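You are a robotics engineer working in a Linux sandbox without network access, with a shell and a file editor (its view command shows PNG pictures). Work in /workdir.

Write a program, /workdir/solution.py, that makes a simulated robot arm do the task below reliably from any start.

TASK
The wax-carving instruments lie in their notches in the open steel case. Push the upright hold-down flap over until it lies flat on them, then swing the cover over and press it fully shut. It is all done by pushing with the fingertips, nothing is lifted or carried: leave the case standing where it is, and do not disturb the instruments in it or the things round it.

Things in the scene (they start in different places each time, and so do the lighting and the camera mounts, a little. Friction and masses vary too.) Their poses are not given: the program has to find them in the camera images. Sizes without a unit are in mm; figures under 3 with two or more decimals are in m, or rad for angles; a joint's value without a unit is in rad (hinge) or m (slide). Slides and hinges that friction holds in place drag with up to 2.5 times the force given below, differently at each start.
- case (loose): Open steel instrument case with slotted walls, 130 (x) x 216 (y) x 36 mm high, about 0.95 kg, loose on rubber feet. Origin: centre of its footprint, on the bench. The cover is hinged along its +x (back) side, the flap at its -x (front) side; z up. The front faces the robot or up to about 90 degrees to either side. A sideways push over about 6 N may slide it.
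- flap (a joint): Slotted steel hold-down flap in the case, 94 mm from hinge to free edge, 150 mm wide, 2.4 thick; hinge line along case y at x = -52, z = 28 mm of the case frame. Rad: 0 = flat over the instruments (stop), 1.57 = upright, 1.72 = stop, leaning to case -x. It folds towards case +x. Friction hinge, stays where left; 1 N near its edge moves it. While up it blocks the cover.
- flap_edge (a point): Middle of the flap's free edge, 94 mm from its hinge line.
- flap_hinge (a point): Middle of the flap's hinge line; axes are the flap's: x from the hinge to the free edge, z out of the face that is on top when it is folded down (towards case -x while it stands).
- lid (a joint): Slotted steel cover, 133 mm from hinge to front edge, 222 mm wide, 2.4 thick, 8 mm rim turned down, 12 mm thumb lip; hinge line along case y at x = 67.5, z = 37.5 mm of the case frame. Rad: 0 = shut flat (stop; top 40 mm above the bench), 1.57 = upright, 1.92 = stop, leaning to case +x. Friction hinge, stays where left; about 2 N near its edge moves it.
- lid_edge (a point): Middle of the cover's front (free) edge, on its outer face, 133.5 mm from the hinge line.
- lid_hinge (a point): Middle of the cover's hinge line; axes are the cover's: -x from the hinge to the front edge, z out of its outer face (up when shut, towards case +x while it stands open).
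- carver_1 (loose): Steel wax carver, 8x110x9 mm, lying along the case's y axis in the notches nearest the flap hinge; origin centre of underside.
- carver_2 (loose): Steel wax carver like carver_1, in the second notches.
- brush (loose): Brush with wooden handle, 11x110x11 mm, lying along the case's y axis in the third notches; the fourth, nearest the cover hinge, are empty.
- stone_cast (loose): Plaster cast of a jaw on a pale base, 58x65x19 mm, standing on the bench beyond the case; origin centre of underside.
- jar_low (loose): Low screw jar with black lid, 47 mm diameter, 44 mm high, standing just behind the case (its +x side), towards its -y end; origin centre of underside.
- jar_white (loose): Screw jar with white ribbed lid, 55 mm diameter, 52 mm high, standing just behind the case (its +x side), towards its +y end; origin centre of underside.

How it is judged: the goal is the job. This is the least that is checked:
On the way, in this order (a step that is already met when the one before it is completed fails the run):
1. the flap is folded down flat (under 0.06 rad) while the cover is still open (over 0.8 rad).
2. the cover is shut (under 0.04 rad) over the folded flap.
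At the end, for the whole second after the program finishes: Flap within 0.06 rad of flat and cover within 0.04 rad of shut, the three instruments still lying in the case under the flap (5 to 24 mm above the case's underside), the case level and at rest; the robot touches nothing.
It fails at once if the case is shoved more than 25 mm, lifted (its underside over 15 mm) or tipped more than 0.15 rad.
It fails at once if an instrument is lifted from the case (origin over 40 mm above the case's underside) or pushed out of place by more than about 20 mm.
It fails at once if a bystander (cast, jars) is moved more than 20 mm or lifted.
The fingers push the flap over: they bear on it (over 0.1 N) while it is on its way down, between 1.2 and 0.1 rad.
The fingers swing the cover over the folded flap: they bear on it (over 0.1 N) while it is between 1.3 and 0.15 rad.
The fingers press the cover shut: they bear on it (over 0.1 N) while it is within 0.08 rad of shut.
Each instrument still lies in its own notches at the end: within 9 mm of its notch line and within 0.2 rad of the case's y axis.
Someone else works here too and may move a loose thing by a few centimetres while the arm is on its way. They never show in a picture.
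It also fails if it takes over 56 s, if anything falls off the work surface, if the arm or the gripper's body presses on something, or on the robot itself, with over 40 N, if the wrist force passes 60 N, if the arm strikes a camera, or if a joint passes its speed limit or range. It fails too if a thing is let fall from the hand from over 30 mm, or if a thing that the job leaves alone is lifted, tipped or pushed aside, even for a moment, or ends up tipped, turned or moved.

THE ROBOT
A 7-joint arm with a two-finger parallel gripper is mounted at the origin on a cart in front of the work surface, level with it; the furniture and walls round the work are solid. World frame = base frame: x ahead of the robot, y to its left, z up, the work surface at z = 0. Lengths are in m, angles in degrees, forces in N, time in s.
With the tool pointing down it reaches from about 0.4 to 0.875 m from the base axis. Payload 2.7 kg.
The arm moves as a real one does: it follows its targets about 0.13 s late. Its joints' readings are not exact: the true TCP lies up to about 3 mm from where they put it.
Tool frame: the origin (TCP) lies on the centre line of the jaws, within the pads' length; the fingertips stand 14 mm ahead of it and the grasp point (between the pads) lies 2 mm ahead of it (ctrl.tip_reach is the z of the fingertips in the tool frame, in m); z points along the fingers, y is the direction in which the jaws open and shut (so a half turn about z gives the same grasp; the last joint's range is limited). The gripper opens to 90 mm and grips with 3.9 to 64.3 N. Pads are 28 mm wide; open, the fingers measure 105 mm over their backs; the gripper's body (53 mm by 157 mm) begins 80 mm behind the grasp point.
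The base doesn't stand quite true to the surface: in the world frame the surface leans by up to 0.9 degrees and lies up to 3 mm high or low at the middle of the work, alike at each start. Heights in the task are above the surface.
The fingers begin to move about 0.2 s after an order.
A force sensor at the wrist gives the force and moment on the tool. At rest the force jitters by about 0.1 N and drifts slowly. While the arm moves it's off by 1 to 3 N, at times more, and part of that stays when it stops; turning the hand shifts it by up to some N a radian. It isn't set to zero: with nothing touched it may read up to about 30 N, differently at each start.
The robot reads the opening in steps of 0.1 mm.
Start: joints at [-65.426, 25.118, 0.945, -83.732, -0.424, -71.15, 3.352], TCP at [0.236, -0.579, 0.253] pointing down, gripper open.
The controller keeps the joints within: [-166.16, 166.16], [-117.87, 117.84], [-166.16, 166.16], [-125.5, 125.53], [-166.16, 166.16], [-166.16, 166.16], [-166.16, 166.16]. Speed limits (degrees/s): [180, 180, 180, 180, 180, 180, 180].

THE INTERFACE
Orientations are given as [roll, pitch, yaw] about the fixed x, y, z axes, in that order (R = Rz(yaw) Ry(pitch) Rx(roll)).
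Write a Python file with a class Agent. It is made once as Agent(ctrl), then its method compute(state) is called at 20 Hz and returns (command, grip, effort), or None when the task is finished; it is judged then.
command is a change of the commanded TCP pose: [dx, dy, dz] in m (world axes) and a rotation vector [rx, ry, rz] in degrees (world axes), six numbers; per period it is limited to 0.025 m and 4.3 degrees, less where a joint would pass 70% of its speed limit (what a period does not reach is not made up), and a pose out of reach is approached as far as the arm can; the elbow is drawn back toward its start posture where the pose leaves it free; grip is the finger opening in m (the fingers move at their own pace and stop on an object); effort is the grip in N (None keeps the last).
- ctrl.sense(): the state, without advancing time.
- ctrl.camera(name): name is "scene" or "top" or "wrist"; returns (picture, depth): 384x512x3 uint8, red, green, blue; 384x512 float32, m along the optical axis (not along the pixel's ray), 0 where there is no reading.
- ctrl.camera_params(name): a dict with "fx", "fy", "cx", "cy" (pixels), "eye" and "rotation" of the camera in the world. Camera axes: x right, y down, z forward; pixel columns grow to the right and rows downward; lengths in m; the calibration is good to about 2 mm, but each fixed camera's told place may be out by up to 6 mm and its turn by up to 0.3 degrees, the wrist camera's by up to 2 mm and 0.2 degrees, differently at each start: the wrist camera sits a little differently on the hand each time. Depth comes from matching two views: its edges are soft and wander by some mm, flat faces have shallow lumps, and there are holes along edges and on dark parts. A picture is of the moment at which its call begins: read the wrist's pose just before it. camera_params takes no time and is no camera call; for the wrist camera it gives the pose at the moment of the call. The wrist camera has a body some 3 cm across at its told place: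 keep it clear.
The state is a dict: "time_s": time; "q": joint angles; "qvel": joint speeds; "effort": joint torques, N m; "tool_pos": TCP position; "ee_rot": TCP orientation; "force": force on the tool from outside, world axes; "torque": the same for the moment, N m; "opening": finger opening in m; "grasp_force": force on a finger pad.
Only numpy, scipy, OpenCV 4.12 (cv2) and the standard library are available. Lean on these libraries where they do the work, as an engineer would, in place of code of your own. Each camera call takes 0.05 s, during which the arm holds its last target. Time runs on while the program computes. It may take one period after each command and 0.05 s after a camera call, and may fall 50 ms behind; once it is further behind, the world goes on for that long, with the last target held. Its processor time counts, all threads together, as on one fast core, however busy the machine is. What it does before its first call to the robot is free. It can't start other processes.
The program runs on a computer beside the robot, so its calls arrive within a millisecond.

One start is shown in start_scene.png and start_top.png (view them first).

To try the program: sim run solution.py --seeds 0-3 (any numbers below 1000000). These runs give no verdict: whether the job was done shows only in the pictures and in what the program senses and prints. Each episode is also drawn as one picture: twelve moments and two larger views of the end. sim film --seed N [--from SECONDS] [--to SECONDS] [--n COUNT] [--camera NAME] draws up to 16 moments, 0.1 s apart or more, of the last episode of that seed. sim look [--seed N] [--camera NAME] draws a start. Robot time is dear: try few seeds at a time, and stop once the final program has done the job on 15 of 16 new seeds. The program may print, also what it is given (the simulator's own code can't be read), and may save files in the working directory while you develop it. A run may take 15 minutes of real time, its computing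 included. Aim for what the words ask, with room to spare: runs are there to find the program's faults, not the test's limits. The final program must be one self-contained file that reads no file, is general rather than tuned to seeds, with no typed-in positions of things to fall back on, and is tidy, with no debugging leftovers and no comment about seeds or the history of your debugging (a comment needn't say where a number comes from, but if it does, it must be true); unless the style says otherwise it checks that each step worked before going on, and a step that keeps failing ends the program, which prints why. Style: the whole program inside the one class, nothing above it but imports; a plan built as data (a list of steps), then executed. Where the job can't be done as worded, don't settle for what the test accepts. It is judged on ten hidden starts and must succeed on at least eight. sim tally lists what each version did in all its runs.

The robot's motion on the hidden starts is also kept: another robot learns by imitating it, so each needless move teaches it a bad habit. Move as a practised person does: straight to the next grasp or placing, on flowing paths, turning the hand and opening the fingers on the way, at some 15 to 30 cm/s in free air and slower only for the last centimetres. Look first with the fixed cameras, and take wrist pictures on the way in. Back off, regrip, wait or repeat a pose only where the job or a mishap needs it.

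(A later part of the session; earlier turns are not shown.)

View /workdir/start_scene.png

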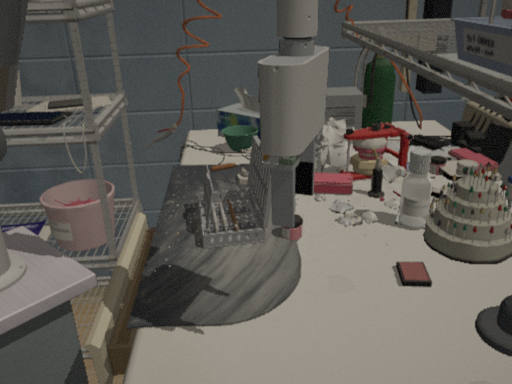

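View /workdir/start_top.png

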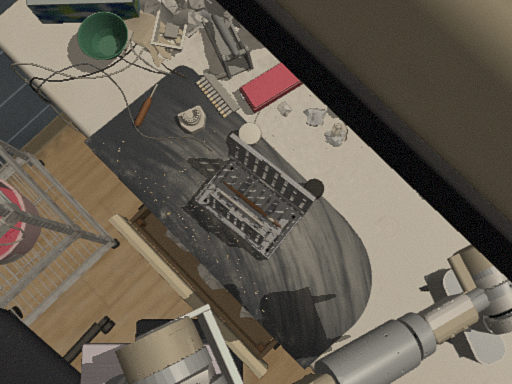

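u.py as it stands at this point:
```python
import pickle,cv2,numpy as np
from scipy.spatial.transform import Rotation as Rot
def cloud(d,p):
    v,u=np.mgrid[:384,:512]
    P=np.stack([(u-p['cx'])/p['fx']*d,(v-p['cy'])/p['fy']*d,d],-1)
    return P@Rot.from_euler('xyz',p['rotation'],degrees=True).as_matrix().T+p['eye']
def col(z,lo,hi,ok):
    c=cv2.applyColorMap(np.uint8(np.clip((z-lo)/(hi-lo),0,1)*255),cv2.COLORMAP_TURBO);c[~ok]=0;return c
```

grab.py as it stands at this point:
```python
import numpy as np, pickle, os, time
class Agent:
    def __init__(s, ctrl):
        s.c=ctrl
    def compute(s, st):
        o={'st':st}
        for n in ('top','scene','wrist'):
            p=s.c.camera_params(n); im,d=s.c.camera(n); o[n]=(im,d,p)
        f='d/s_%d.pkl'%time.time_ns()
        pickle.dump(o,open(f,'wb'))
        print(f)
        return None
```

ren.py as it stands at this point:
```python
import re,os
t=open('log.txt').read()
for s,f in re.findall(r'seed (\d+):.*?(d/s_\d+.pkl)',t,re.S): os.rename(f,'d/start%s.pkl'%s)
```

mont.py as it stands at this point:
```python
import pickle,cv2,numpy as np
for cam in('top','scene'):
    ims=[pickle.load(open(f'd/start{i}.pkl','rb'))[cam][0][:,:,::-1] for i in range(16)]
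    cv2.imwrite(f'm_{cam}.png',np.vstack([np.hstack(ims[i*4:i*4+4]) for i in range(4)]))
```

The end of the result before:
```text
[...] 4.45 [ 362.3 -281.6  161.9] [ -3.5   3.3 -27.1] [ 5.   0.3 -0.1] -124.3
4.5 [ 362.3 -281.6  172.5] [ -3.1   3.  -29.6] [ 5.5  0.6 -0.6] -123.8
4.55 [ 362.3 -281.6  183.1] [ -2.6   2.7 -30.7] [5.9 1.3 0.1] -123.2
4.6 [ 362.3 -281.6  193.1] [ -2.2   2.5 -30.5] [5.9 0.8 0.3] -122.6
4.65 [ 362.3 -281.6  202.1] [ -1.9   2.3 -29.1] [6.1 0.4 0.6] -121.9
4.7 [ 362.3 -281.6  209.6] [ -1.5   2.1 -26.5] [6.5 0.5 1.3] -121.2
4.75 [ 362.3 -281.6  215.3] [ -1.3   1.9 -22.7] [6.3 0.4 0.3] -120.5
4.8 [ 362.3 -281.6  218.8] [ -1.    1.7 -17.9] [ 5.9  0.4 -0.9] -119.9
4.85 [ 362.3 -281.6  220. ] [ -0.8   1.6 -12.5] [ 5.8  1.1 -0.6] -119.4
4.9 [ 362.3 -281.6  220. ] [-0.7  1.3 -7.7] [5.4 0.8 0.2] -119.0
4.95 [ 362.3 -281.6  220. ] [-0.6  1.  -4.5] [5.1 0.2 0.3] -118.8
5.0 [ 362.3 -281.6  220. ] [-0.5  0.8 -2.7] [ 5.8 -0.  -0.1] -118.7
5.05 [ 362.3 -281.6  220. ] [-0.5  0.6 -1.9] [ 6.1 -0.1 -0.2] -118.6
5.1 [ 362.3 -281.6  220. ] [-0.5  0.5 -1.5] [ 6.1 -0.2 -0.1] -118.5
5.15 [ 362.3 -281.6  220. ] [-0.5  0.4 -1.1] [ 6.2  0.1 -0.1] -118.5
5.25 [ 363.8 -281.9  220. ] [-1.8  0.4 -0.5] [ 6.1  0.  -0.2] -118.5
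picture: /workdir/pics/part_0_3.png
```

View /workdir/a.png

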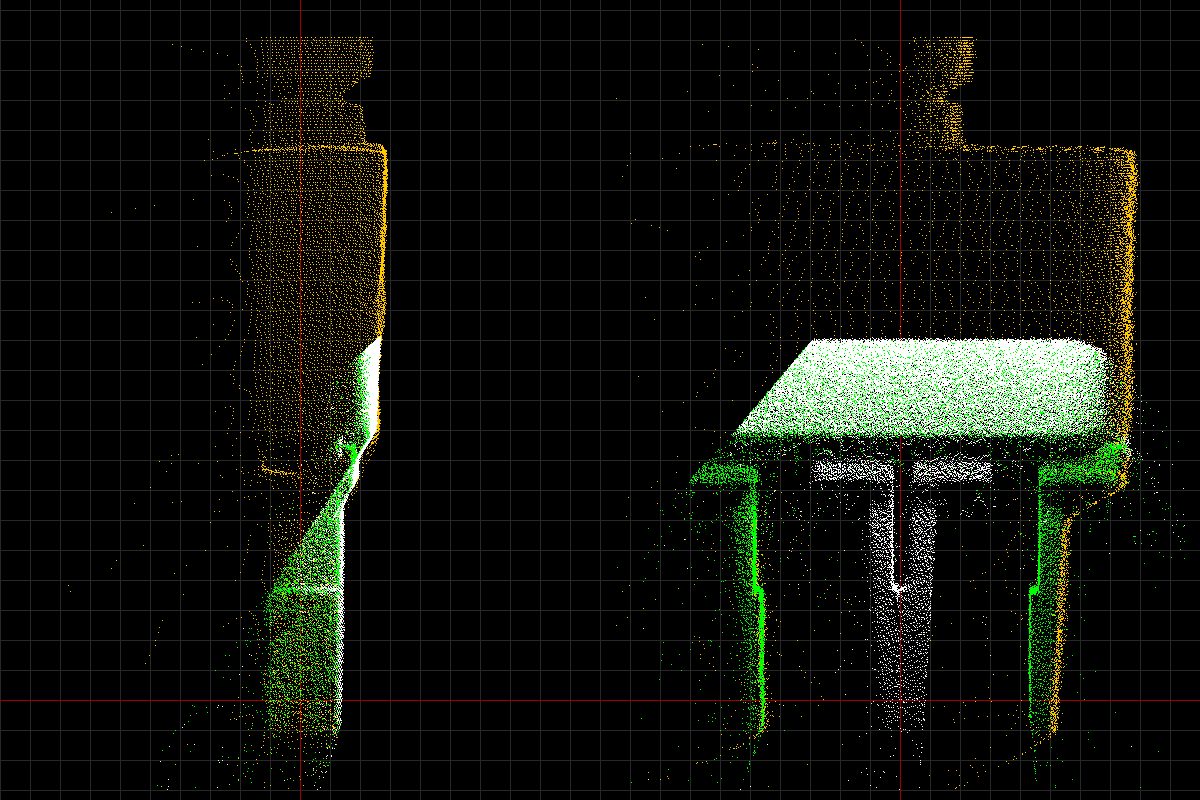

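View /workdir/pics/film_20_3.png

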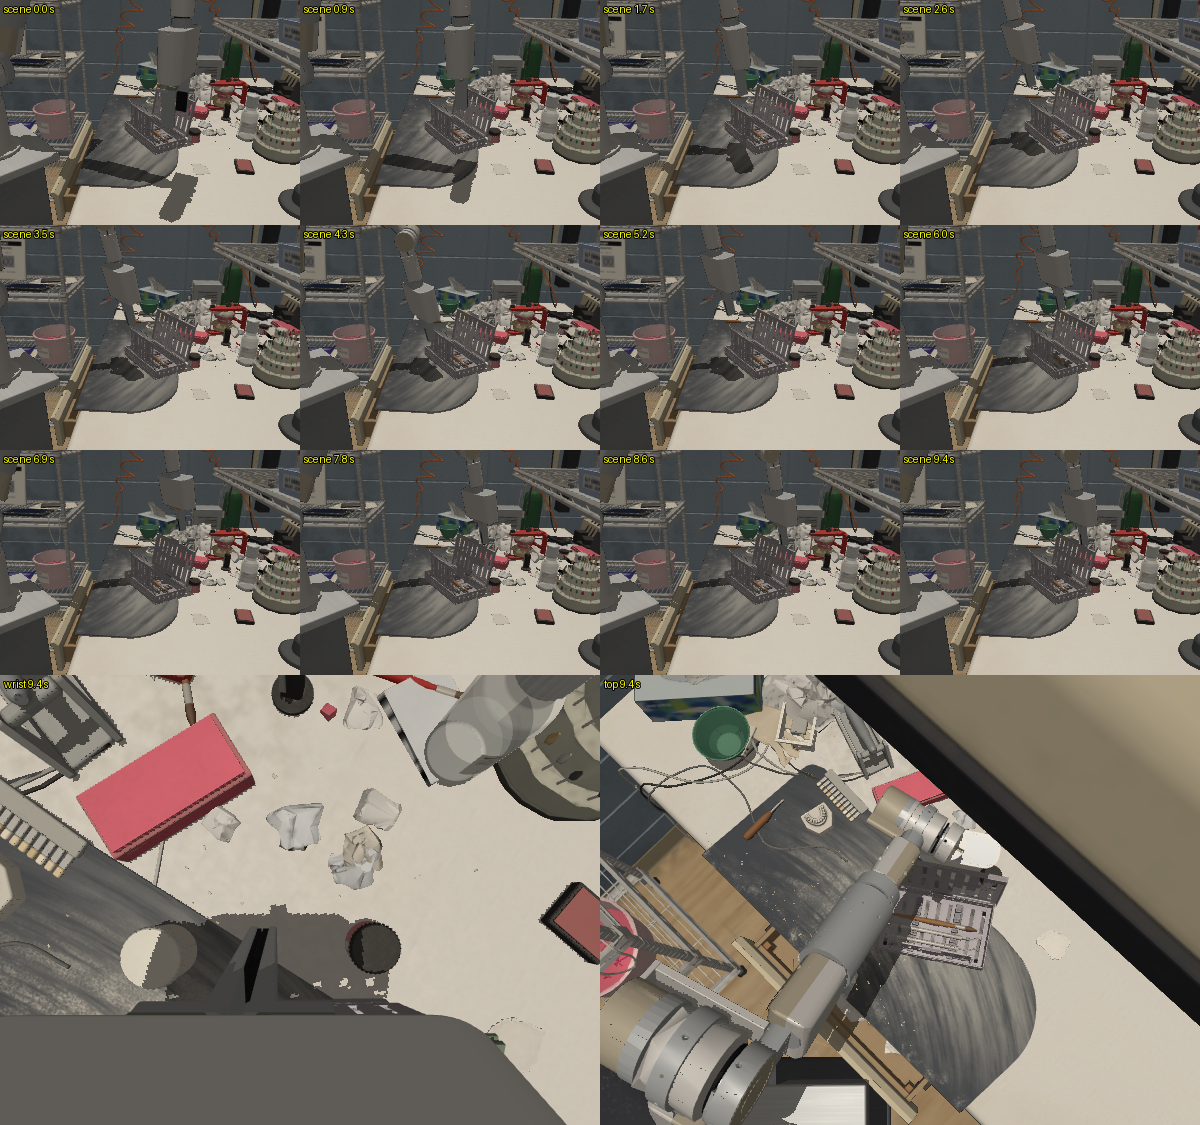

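```bash
cd /workdir; cat > solution.py <<'E'
import cv2
import numpy as np
from scipy import ndimage
from scipy.interpolate import BPoly
from scipy.optimize import least_squares
from scipy.spatial.transform import Rotation


class Agent:
    """Folds the flap of the instrument case down and shuts its cover with the closed fingers.

    The case is modelled as a tray and two hinged plates and fitted to depth pictures: first those
    of the fixed cameras, then wrist pictures taken on the move. Paths are laid out for the middle
    of the fingertips in the case frame, so they follow the case if somebody shifts it.
    Units: m, rad, s, N.
    """

    class StepFailed(Exception):
        """A step did not work; the message says why."""

    # A plate: its place in the vector of the case (x, y, yaw, flap angle, cover angle), its hinge
    # (x, z), the way it folds along case x, its size, and the distance from the hinge at which the
    # fingertip bears on it when flat and when upright. Sliding towards the hinge of the cover, the
    # fingertip's friction holds the case down instead of tipping it.
    FLAP = dict(name="flap", index=3, hinge=(-0.052, 0.028), way=1, length=0.094,
                half_width=0.075, face=0.0012, lever=(0.082, 0.080), stop_force=8.0)
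    COVER = dict(name="cover", index=4, hinge=(0.0675, 0.0375), way=-1, length=0.1335,
                 half_width=0.111, face=0.0025, lever=(0.106, 0.118), stop_force=11.0)
    TRAY = (0.064, 0.107, 0.036)      # half length and half width to mid-wall, height
    LIP = 0.012
    PLATES_ONLY_ABOVE = 0.062         # the jars are lower than this
    FINGER_HALF_WIDTH = 0.014

    PERIOD = 0.05
    ARM_LAG = 0.14
    MAX_SHIFT = 0.024                 # per command
    MAX_TURN = np.radians(4.2)        # per command
    FREE_SPEED = 0.27
    PUSH_SPEED = 0.11
    TOUCH_SPEED = 0.07
    PRESS_SPEED = 0.012
    TURN_SPEED = np.radians(65)
    ACCELERATION = 0.7
    PRESS_RANGE = 0.005               # the stop is felt for this far above and below its place
    BUMP_FORCE = 14.0
    LOOK_INTERVAL = 0.3
    TRAVEL_HEIGHT = 0.23
    ATTEMPTS = 3

    def __init__(self, ctrl):
        self.ctrl = ctrl
        self.state = None
        self.case = None              # latest estimate: x, y, yaw, flap angle, cover angle
        self.frame = None             # x, y, yaw of the frame the paths run in; glides after it
        self.floor = 0.0              # height of the surface under the case
        self.seen_at = -np.inf        # time of the last good wrist fit
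        self.position = None          # commanded TCP pose
        self.rotation = None
        self.history = []             # (time, commanded position)
        self.plan = [
            dict(name="find the case", act=self._find_case, args=(), recover=None),
            dict(name="fold the flap down", act=self._close, args=(self.FLAP,),
                 recover=self._look_again),
            dict(name="shut the cover", act=self._close, args=(self.COVER,),
                 recover=self._look_again),
            dict(name="withdraw", act=self._withdraw, args=(), recover=None),
        ]
        self.commands = self._execute()

    def compute(self, state):
        self.state = state
        if self.position is None:
            self.position = np.array(state["tool_pos"], float)
            self.rotation = self._rotation(state["ee_rot"])
        command = next(self.commands, None)
        return None if command is None else (command, 0.0, 20.0)

    def _execute(self):
        """Run the plan; every step checks its own result and raises StepFailed if it is wrong."""
        for step in self.plan:
            for attempt in range(1, self.ATTEMPTS + 1):
                try:
                    if attempt > 1 and step["recover"]:
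                        yield from step["recover"](*step["args"])
                    yield from step["act"](*step["args"])
                    break
                except self.StepFailed as why:
                    print(f"{step['name']}, attempt {attempt}: {why}")
            else:
                print(f"Giving up: could not {step['name']}.")
                if self.frame is not None:
                    yield from self._rise(self.TRAVEL_HEIGHT)
                return
        print("The flap is down and the cover is shut.")

    # ---------------------------------------------------------------- steps

    def _find_case(self):
        """Look for the cover's top edge from above, and fit the case on either side of it."""
        top = self._cloud("top", 1)
        both = np.vstack([top[::2], self._cloud("scene", 2)])
        best, best_support = None, 0
        for middle, across in self._cover_edges(top):
            points = both[(np.linalg.norm(both[:, :2] - middle, axis=1) < 0.2)
                          & (both[:, 2] > self.PLATES_ONLY_ABOVE) & (both[:, 2] < 0.19)]
            points = self._thin(points, 500)
            for back in (across, -across):
                guess = np.r_[middle - 0.08 * back, np.arctan2(back[1], back[0]), 1.57, 1.7]
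                case = self._fit(points, guess, 0.005, 0.2)
                local = self._to_case(points, case)
                flap, cover = (np.sum(self._plate_distance(local, part, case) < 0.008)
                               for part in (self.FLAP, self.COVER))
                if flap + cover > 0.5 * len(points) and min(flap, cover) > max(best_support, 5):
                    best, best_support = case, min(flap, cover)
        if best is None:
            yield np.zeros(6)
            raise self.StepFailed("no open case in the pictures")
        self.case, self.frame = best, best[:3].copy()

    def _close(self, part):
        """One flowing move: get behind the plate, swing it over, and press it onto its stop."""
        swing = self._swing_path(part)
        reach = self._reach_path(part, swing[0])
        began = self.state["time_s"]
        contact = False
        free_force = [self.state["force"]] if part is self.FLAP else []
        next_look = began + self.LOOK_INTERVAL

        for index in self._follow(np.vstack([reach[:-1], swing]), wait_before=len(reach)):
            pass
E
echo
```

```bash
cd /workdir; python3 - <<'E'
s=open('solution.py').read()
s=s[:s.index('    def _close(self, part):')]
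s=s.replace('import cv2\n','').replace("MAX_SHIFT = 0.024 ","MAX_SHIFT = 0.018 ").replace("np.radians(4.2)","np.radians(4.0)").replace("FREE_SPEED = 0.27","FREE_SPEED = 0.25").replace("np.radians(65)","np.radians(60)")
s=s.replace("        self.position = None          # commanded","        self.free_force = None        # what the force sensor reads with nothing touched\n        self.position = None          # commanded")
s=s.replace('''            self.rotation = self._rotation(state["ee_rot"])
''','''            self.rotation = self._rotation(state["ee_rot"])
            self.free_force = np.array(state["force"], float)
''')
s+='''    def _close(self, part):
        """One flowing move: get behind the plate, swing it over, and press it onto its stop."""
        swing = self._swing_path(part)
        reach = self._reach_path(part, swing[0])
        began = self.state["time_s"]
        looked_at = began
        for index, pose in self._schedule(np.vstack([reach, swing[1:]])):
            now = self.state["time_s"]
            force = self.state["force"] - self.free_force
            height = self._fingertip()[2] - self.floor
            if index < len(reach):
                if np.linalg.norm(force) < 3.0:
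                    self.free_force += 0.15 * force
                if now - looked_at > self.LOOK_INTERVAL - 0.01 and self._case_in_view():
                    looked_at = now
                    self._track()
            elif self.seen_at < began:
                raise self.StepFailed("the wrist camera did not find the case on the way in")
            elif force[2] > part["stop_force"] and pose[2] < swing[-1, 2] + 0.02:
                break
            if np.linalg.norm(force) > self.BUMP_FORCE and now > began + 0.5:
                raise self.StepFailed(f"met {np.linalg.norm(force):.0f} N at {height:.3f} m height")
            yield self._command(pose)
        else:
            raise self.StepFailed(f"the {part['name']} did not come up against its stop")

        excess = height - (swing[-1, 2] + self.PRESS_RANGE - self.floor)
        yield self._command(np.r_[pose[:2], height + self.floor + 0.001, pose[3:]])
        if excess > self.PRESS_RANGE or not self._lies_flat(part):
            raise self.StepFailed(f"the {part['name']} stopped before it lay flat")
        self.case[part["index"]] = 0.0
        self.floor += excess

    def _withdraw(self):
        yield from self._rise(0.12)
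        if not self._lies_flat(self.COVER):
            raise self.StepFailed("the cover did not stay shut")

    def _look_again(self, part):
        """After a mishap: go up above the front of the case and measure it afresh."""
        yield from self._rise(self.TRAVEL_HEIGHT)
        view = np.array([-0.06, 0.0, self.TRAVEL_HEIGHT, 0.0, self._lean(-0.06), self.FREE_SPEED])
        yield from self._move(np.linspace(self._pose(), view, 60))
        if not self._track(unknown=part):
            raise self.StepFailed("the case is not where it was")

    def _rise(self, height):
        start = self._pose()
        end = start.copy()
        end[2] = max(height, start[2] + 0.005)
        yield from self._move(np.linspace(start, end, 60))

    # ---------------------------------------------------------------- paths
    # A path's rows: fingertip x, y, z in the case frame, the hand's yaw and lean, top speed.

    @staticmethod
    def _lean(x):
        """Leaning forwards near the cover keeps hand and camera off it; upright saves reach."""
        return np.radians(7.0 + 9.0 * np.tanh((x + 0.015) / 0.06))

    def _swing_path(self, part):
        """Arc of the fingertips' leading corner about the hinge, then the slow press."""
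        way, (hinge_x, hinge_z) = part["way"], part["hinge"]
        standing = max(self.case[part["index"]], 0.0)
        first = standing + 0.017 / part["lever"][1] + 0.08
        angle = np.linspace(first, self.PRESS_RANGE / part["lever"][0], 120)
        lever = np.interp(angle, [0.0, 1.7], part["lever"])
        corner_x = hinge_x + way * (lever * np.cos(angle) - part["face"] * np.sin(angle))
        corner_z = hinge_z + lever * np.sin(angle) + part["face"] * np.cos(angle) + self.floor
        lean = self._lean(corner_x - way * self.FINGER_HALF_WIDTH)
        x = corner_x - way * self.FINGER_HALF_WIDTH * np.cos(lean)
        z = corner_z - way * self.FINGER_HALF_WIDTH * np.sin(lean)
        # Once the plate is flatter than the leaning fingertips, their trailing corner bears on it.
        z += 2 * self.FINGER_HALF_WIDTH * np.maximum(np.sin(way * lean - angle), 0.0)
        speed = np.where(angle > standing - 0.1, self.TOUCH_SPEED, self.PUSH_SPEED)
        arc = np.column_stack([x, 0 * x, z, 0 * x, lean, speed])

        flat = (hinge_z + part["face"] + self.floor
                + self.FINGER_HALF_WIDTH * abs(np.sin(lean[-1])))
        press = np.repeat(arc[-1:], 21, axis=0)
        press[:, 2] = np.linspace(z[-1], flat - self.PRESS_RANGE, 21)
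        press[:, 5] = self.PRESS_SPEED
        return np.vstack([arc, press[1:]])

    def _reach_path(self, part, goal):
        """The lowest smooth curve to the start of the swing that keeps clear of both plates."""
        start = self._pose()
        angle = self.case[part["index"]]
        outward = np.array([-part["way"] * np.sin(angle), 0.0, np.cos(angle)])
        t = np.linspace(0.0, 1.0, 200)
        for height in goal[2] + np.arange(0.0, 0.25, 0.01):
            above_start = np.r_[start[:2], max(start[2], height)]
            above_goal = np.r_[(goal[:3] + 0.04 * outward)[:2], height]
            control = [start[:3], above_start, above_start, above_goal,
                       goal[:3] + 0.03 * outward, goal[:3]]
            curve = BPoly(np.array(control)[:, None], [0, 1])(t)
            to_ends = np.minimum(np.linalg.norm(curve - start[:3], axis=1),
                                 np.linalg.norm(curve - goal[:3], axis=1) + 0.04)
            clearance = np.minimum(*(self._plate_distance(curve, plate, self.case, self.LIP)
                                     for plate in (self.FLAP, self.COVER)))
            if np.all(clearance > np.minimum(0.034, 0.4 * to_ends - 0.004)):
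                break
        else:
            raise self.StepFailed(f"no clear way to the {part['name']}")
        along = self._arc_length(curve)
        left = np.clip(1.0 - along / (0.9 * along[-1]), 0.0, 1.0)
        left = np.maximum(ndimage.gaussian_filter1d(left, 4, mode="nearest"), 0.0)
        left /= left[0]
        lean = goal[4] + left * (start[4] - goal[4])
        return np.column_stack([curve, left * start[3], lean, np.full(len(t), self.FREE_SPEED)])

    @staticmethod
    def _arc_length(points):
        return np.r_[0.0, np.cumsum(np.linalg.norm(np.diff(points, axis=0), axis=1) + 1e-7)]

    # ---------------------------------------------------------------- motion

    def _timing(self, path):
        """Time at each row, from rest to rest, within the limits of speed and acceleration."""
        along = self._arc_length(path[:, :3])
        steps = np.diff(along)
        rates = np.gradient(path[:, :5], along, axis=0)
        bend = np.linalg.norm(np.gradient(rates[:, :3], along, axis=0), axis=1) + 1e-6
        turn = np.linalg.norm(rates[:, 3:], axis=1) + 1e-6
        speed = np.minimum.reduce([path[:, 5], self.TURN_SPEED / turn,
                                   np.maximum(np.sqrt(self.ACCELERATION / bend), 0.05)])
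        speed[[0, -1]] = 0.0
        gain = 2 * self.ACCELERATION * along
        rising = np.minimum.accumulate(speed ** 2 - gain) + gain
        falling = np.minimum.accumulate((speed ** 2 + gain)[::-1])[::-1] - gain
        speed = np.sqrt(np.maximum(np.minimum(rising, falling), 1e-8))
        return np.r_[0.0, np.cumsum(2 * steps / (speed[1:] + speed[:-1]))]

    def _schedule(self, path):
        """Give the row reached and the pose due in each period, until the arm has caught up."""
        times = self._timing(path)
        clock, last = 0.0, self.state["time_s"] - self.PERIOD
        while clock < times[-1] + self.ARM_LAG:
            gap = self.case[:3] - self.frame
            shift = np.linalg.norm(gap * [1.0, 1.0, 0.12])
            self.frame += gap * min(0.2, 0.005 / max(shift, 1e-9))
            pace = np.clip(1.4 - shift / 0.025, 0.2, 1.0)     # ease off while the frame catches up
            clock += pace * min(self.state["time_s"] - last, 2 * self.PERIOD)
            last = self.state["time_s"]
            yield (np.searchsorted(times, clock),
                   np.array([np.interp(clock, times, column) for column in path.T[:5]]))

    def _move(self, path):
        for _, pose in self._schedule(path):
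            yield self._command(pose)

    def _command(self, pose):
        """The command that takes the fingertips towards a pose in the case frame."""
        self._forget_lost_motion()
        rotation = Rotation.from_euler("xyz", [np.pi, -pose[4], self.frame[2] + pose[3]])
        tip = Rotation.from_euler("z", self.frame[2]).apply(pose[:3]) + np.r_[self.frame[:2], 0.0]
        shift = tip - rotation.apply([0.0, 0.0, self.ctrl.tip_reach]) - self.position
        turn = (rotation * self.rotation.inv()).as_rotvec()
        shift *= min(1.0, self.MAX_SHIFT / max(np.linalg.norm(shift), 1e-9))
        turn *= min(1.0, self.MAX_TURN / max(np.linalg.norm(turn), 1e-9))
        self.position = self.position + shift
        self.rotation = Rotation.from_rotvec(turn) * self.rotation
        self.history = self.history[-7:] + [np.r_[self.state["time_s"], self.position]]
        return np.r_[shift, np.degrees(turn)]

    def _forget_lost_motion(self):
        """The controller drops what it cannot reach; keep the commanded position true to it."""
        if len(self.history) < 8:
            return
        history = np.array(self.history)
        then = self.state["time_s"] - self.ARM_LAG - self.PERIOD / 2
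        error = self.state["tool_pos"] - [np.interp(then, history[:, 0], c) for c in history.T[1:]]
        allowed = 0.005 + 0.05 * np.linalg.norm(history[-1, 1:] - history[0, 1:])
        size = np.linalg.norm(error)
        if size > allowed:
            lost = 0.2 * error * (1.0 - allowed / size)
            self.position = self.position + lost
            self.history = list(history + np.r_[0.0, lost])

    def _pose(self):
        """The commanded pose as a row of a path."""
        tip = self.position + self.rotation.apply([0.0, 0.0, self.ctrl.tip_reach])
        _, pitch, yaw = (Rotation.from_euler("z", -self.frame[2]) * self.rotation).as_euler("xyz")
        return np.r_[self._to_case(tip[None], self.frame)[0], yaw, -pitch, self.FREE_SPEED]

    def _fingertip(self):
        """Where the middle of the fingertips is now, in the world."""
        reach = self._rotation(self.state["ee_rot"]).apply([0.0, 0.0, self.ctrl.tip_reach])
        return self.state["tool_pos"] + reach

    # ---------------------------------------------------------------- seeing

    @staticmethod
    def _rotation(angles):
        return Rotation.from_euler("xyz", angles, degrees=True)

    @staticmethod
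    def _thin(points, count):
        return points[np.linspace(0, len(points) - 1, min(count, len(points))).astype(int)]

    @staticmethod
    def _to_case(points, case):
        cos, sin = np.cos(case[2]), np.sin(case[2])
        return (points - [case[0], case[1], 0.0]) @ [[cos, -sin, 0], [sin, cos, 0], [0, 0, 1]]

    def _cloud(self, camera, stride):
        """World points of a depth picture, without the hand and the smear along depth edges."""
        state, params = self.ctrl.sense(), self.ctrl.camera_params(camera)
        depth = self.ctrl.camera(camera)[1]
        good = depth > 0
        if camera == "wrist":
            good &= cv2.morphologyEx(depth, cv2.MORPH_GRADIENT, np.ones((3, 3))) < 0.03
        rows, columns = (stride * i for i in np.nonzero(good[::stride, ::stride]))
        rays = np.column_stack([(columns - params["cx"]) / params["fx"],
                                (rows - params["cy"]) / params["fy"], np.ones(len(rows))])
        points = self._rotation(params["rotation"]).apply(rays * depth[rows, columns, None])
        points += params["eye"]
        x, y, z = self._rotation(state["ee_rot"]).inv().apply(points - state["tool_pos"]).T
        fingers = (abs(x) < 0.02) & (abs(y) < state["opening"] / 2 + 0.018) & (z < 0.017)
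        body = (abs(x) < 0.04) & (abs(y) < 0.09) & (z < -0.06)
        return points[~(fingers | body)]

    def _cover_edges(self, points):
        """Middle and cross direction of each ridge as high and as long as the open cover's edge."""
        distance = np.linalg.norm(points[:, :2], axis=1)
        ridge = points[(abs(points[:, 2] - 0.165) < 0.035) & (abs(distance - 0.6) < 0.3), :2]
        cells = tuple(((ridge + 1.0) / 0.005).astype(int).T)
        grid = np.zeros((400, 400), np.uint8)
        grid[cells] = 1
        labels = cv2.connectedComponents(cv2.dilate(grid, np.ones((3, 3))))[1][cells]
        for label in np.flatnonzero(np.bincount(labels) > 60):
            piece = ridge[labels == label]
            middle = piece.mean(axis=0)
            axes = np.linalg.svd(piece - middle, full_matrices=False)[2]
            length, width = np.ptp(np.percentile(piece @ axes.T, [2, 98], axis=0), axis=0)
            if 0.15 < length < 0.26 and width < 0.045:
                yield middle, axes[1]

    def _plate_distance(self, local, part, case, extra_length=0.0):
        """Distance of points in the case frame from a plate."""
        cos, sin = np.cos(case[part["index"]]), np.sin(case[part["index"]])
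        x = part["way"] * (local[:, 0] - part["hinge"][0])
        z = local[:, 2] - part["hinge"][1] - self.floor
        along = x * cos + z * sin
        beyond = along - np.clip(along, 0.0, part["length"] + extra_length)
        beside = np.maximum(abs(local[:, 1]) - part["half_width"], 0.0)
        return np.sqrt((z * cos - x * sin) ** 2 + beyond ** 2 + beside ** 2 + 1e-8)

    def _case_distance(self, points, case):
        """Distance of world points from the nearest plate or wall of the case."""
        local = self._to_case(points, case)
        off_wall = np.max(abs(local[:, :2]) - self.TRAY[:2], axis=1)
        over_wall = np.maximum(local[:, 2] - self.floor - self.TRAY[2], 0.0)
        return np.minimum.reduce([np.sqrt(off_wall ** 2 + over_wall ** 2 + 1e-8),
                                  self._plate_distance(local, self.FLAP, case),
                                  self._plate_distance(local, self.COVER, case)])

    def _fit(self, points, guess, scale, angle_doubt):
        """Robust fit of the case, held weakly to the guess where the points leave it free."""
        weights = 0.003 / np.array([0.01, 0.01, 0.1, angle_doubt, angle_doubt])

        def residuals(case):
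            softened = scale * np.sqrt(np.log1p((self._case_distance(points, case) / scale) ** 2))
            return np.r_[softened, weights * (case - guess)]

        return least_squares(residuals, guess, x_scale=[1, 1, 10, 10, 10], ftol=1e-3,
                             max_nfev=15).x

    def _case_in_view(self):
        """Whether the middle of the case lies in the part of the wrist picture the hand leaves."""
        params = self.ctrl.camera_params("wrist")
        middle = np.r_[self.case[:2], 0.05] - params["eye"]
        x, y, z = self._rotation(params["rotation"]).inv().apply(middle)
        return abs(x) < 0.5 * z and -0.55 * z < y < 0.2 * z

    def _track(self, unknown=None):
        """Refit the case to a wrist picture; `unknown` is a plate whose angle may have changed."""
        cloud = self._cloud("wrist", 3)
        local = self._to_case(cloud, self.case)
        height = local[:, 2] - self.floor
        near = np.all(abs(local[:, :2]) < [0.17, 0.18], axis=1) & (height < 0.18)
        high = self._thin(cloud[near & (height > self.PLATES_ONLY_ABOVE)], 200)
        if len(high) < 40 and unknown is None:
            return False
        case = self.case
        if unknown is not None:
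            case = self._best_angle(self._thin(cloud[near & (height > 0.024)], 500), unknown)
        if len(high) >= 40 and np.mean(self._case_distance(high, case) < 0.008) < 0.8:
            case = self._fit(high, case, 0.03, 0.005)

        local = self._to_case(cloud, case)
        tray = np.all(abs(local[:, :2]) < [0.075, 0.125], axis=1) & (height > 0.024)
        points = self._thin(cloud[near & (tray | (height > self.PLATES_ONLY_ABOVE))], 400)
        if len(points) < 100:
            return False
        case = self._fit(points, case, 0.004, 0.05)
        if np.mean(self._case_distance(points, case) < 0.006) < 0.7:
            return False
        self.case, self.seen_at = case, self.state["time_s"]
        return True

    def _best_angle(self, points, part):
        """The case with the plate at the angle that explains the most points."""
        cases = np.tile(self.case, (40, 1))
        cases[:, part["index"]] = np.linspace(0.0, 1.92, len(cases))
        return max(cases, key=lambda case: np.sum(self._case_distance(points, case) < 0.005))

    def _lies_flat(self, part):
        """Whether the wrist camera sees the outer half of the plate at its height when closed."""
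        local = self._to_case(self._cloud("wrist", 3), self.case)
        along = part["way"] * (local[:, 0] - part["hinge"][0]) / part["length"]
        over = (along > 0.5) & (along < 0.95) & (abs(local[:, 1]) < part["half_width"] - 0.01)
        rise = local[over, 2] - (self.floor + part["hinge"][1] + part["face"])
        return len(rise) > 50 and abs(np.percentile(rise, 70)) < 0.006
'''
s=s.replace('import numpy','import cv2\nimport numpy',1)
open('solution.py','w').write(s)
E
cat > dbg_tail.py <<'E'

_A=Agent
import pickle,time as _t
class Agent(_A):
    def __init__(s,ctrl):
        class W:
            tip_reach=ctrl.tip_reach
            sense=staticmethod(ctrl.sense); camera_params=staticmethod(ctrl.camera_params)
            def camera(w,n):
                st=ctrl.sense();p=ctrl.camera_params(n);r=ctrl.camera(n);s.pics.append((n,r[0],r[1],p,st));return r
        s.pics=[];s.log=[];s.ev=[];super().__init__(W())
    def compute(s,st):
        t0=_t.process_time();r=super().compute(st)
        s.log.append(dict(st=st,pos=s.position.copy(),free=s.free_force.copy(),tip=s._fingertip(),frame=None if s.frame is None else s.frame.copy(),case=None if s.case is None else s.case.copy(),cmd=r,cpu=_t.process_time()-t0,floor=s.floor))
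        if r is None:
            f='d/s_%d.pkl'%_t.time_ns();pickle.dump((s.log,s.pics,s.ev),open(f,'wb'));print(f)
        return r
    def _track(s,**k):
        r=super()._track(**k);s.ev.append(('track',s.state['time_s'],r,s.case.round(4)));return r
    def _lies_flat(s,part):
        r=super()._lies_flat(part);s.ev.append(('flat',s.state['time_s'],r,part['name']));return r
    def _forget_lost_motion(s):
        p=s.position.copy();super()._forget_lost_motion()
        if abs(p-s.position).max()>0:s.ev.append(('lost',s.state['time_s'],(s.position-p).round(4)))
E
cat > go.sh <<'E'
cat ${2:-solution.py} dbg_tail.py > dbg.py; sim run dbg.py --seeds $1 | tee log.txt
python3 - <<'P'
import re,os
for s,f in re.findall(r'seed (\d+):.*?(d/s_\d+.pkl)',open('log.txt').read(),re.S): os.rename(f,'d/run%s.pkl'%s)
P
E
cat > off.py <<'E'
from u import *
import time
from solution import Agent
class C:
    tip_reach=.014
    def __init__(s,o):s.o=o
    def sense(s):return s.o['st']
    def camera_params(s,n):return s.o[n][2]
    def camera(s,n):return s.o[n][:2]
if __name__=='__main__':
  ims=[]
  for i in range(16):
    o=pickle.load(open(f'd/start{i}.pkl','rb'));a=Agent(C(o));t=time.process_time();a.compute(o['st']);t=time.process_time()-t
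    img=np.zeros((300,480,3),np.uint8);px=lambda x,z:(int(240+x*1000),int(290-z*1000))
    for p in(a.FLAP,a.COVER):
        h=p['hinge'];an=a.case[p['index']];cv2.line(img,px(*h),px(h[0]+p['way']*p['length']*np.cos(an),h[1]+p['length']*np.sin(an)),(0,255,255))
    c=a.case.round(3);T=[]
    for p in(a.FLAP,a.COVER):
        sw=a._swing_path(p);path=np.vstack([a._reach_path(p,sw[0]),sw[1:]]);tt=a._timing(path);T+=[tt[199].round(2),tt[-1].round(2)]
        for k in np.arange(0,tt[-1],.05):cv2.circle(img,px(np.interp(k,tt,path[:,0]),np.interp(k,tt,path[:,2])),1,(255,255,255))
        for _ in range(100):a.history=[];a._command(path[-10])
        a.case[p['index']]=0
    print(i,c,round(t,3),*T);ims.append(img)
  cv2.imwrite('a.png',np.vstack([np.hstack(ims[i*4:i*4+4]) for i in range(4)]))
E
OMP_NUM_THREADS=1 python3 off.py
```

View /workdir/a.png

```text
0 [ 0.489 -0.303 -1.835  1.633  1.652] 0.044 2.61 4.9 1.81 4.8
1 [ 0.48  -0.206  0.848  1.648  1.711] 0.034 2.29 4.58 1.86 4.91
2 [ 0.468 -0.296 -1.64   1.663  1.729] 0.032 2.56 4.87 1.86 4.93
3 [ 0.461 -0.304 -0.217  1.679  1.709] 0.032 1.77 4.08 1.86 4.91
4 [ 0.505 -0.273 -1.672  1.631  1.745] 0.036 2.71 4.99 1.86 4.95
5 [ 0.501 -0.238 -1.084  1.618  1.704] 0.03 2.45 4.72 1.81 4.85
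6 [ 0.487 -0.293 -0.812  1.559  1.709] 0.03 2.11 4.34 1.86 4.91
7 [ 0.486 -0.225 -1.234  1.506  1.729] 0.034 2.52 4.71 1.86 4.93
8 [ 0.473 -0.21   0.362  1.663  1.687] 0.031 1.9 4.19 1.81 4.84
9 [ 0.512 -0.295  0.357  1.604  1.671] 0.028 1.84 4.1 1.81 4.82
10 [ 0.513 -0.305 -1.47   1.631  1.76 ] 0.035 2.49 4.78 1.86 4.96
11 [ 0.454 -0.272 -1.801  1.393  1.627] 0.03 2.45 4.56 1.81 4.77
12 [ 0.463 -0.216 -1.358  1.515  1.647] 0.031 2.61 4.8 1.81 4.8
13 [ 0.502 -0.231 -1.139  1.651  1.645] 0.035 2.57 4.86 1.81 4.79
14 [ 0.502 -0.281  0.589  1.501  1.599] 0.031 2.04 4.22 1.81 4.74
15 [ 0.492 -0.235 -1.738  1.615  1.64 ] 0.035 2.85 5.12 1.81 4.79
```

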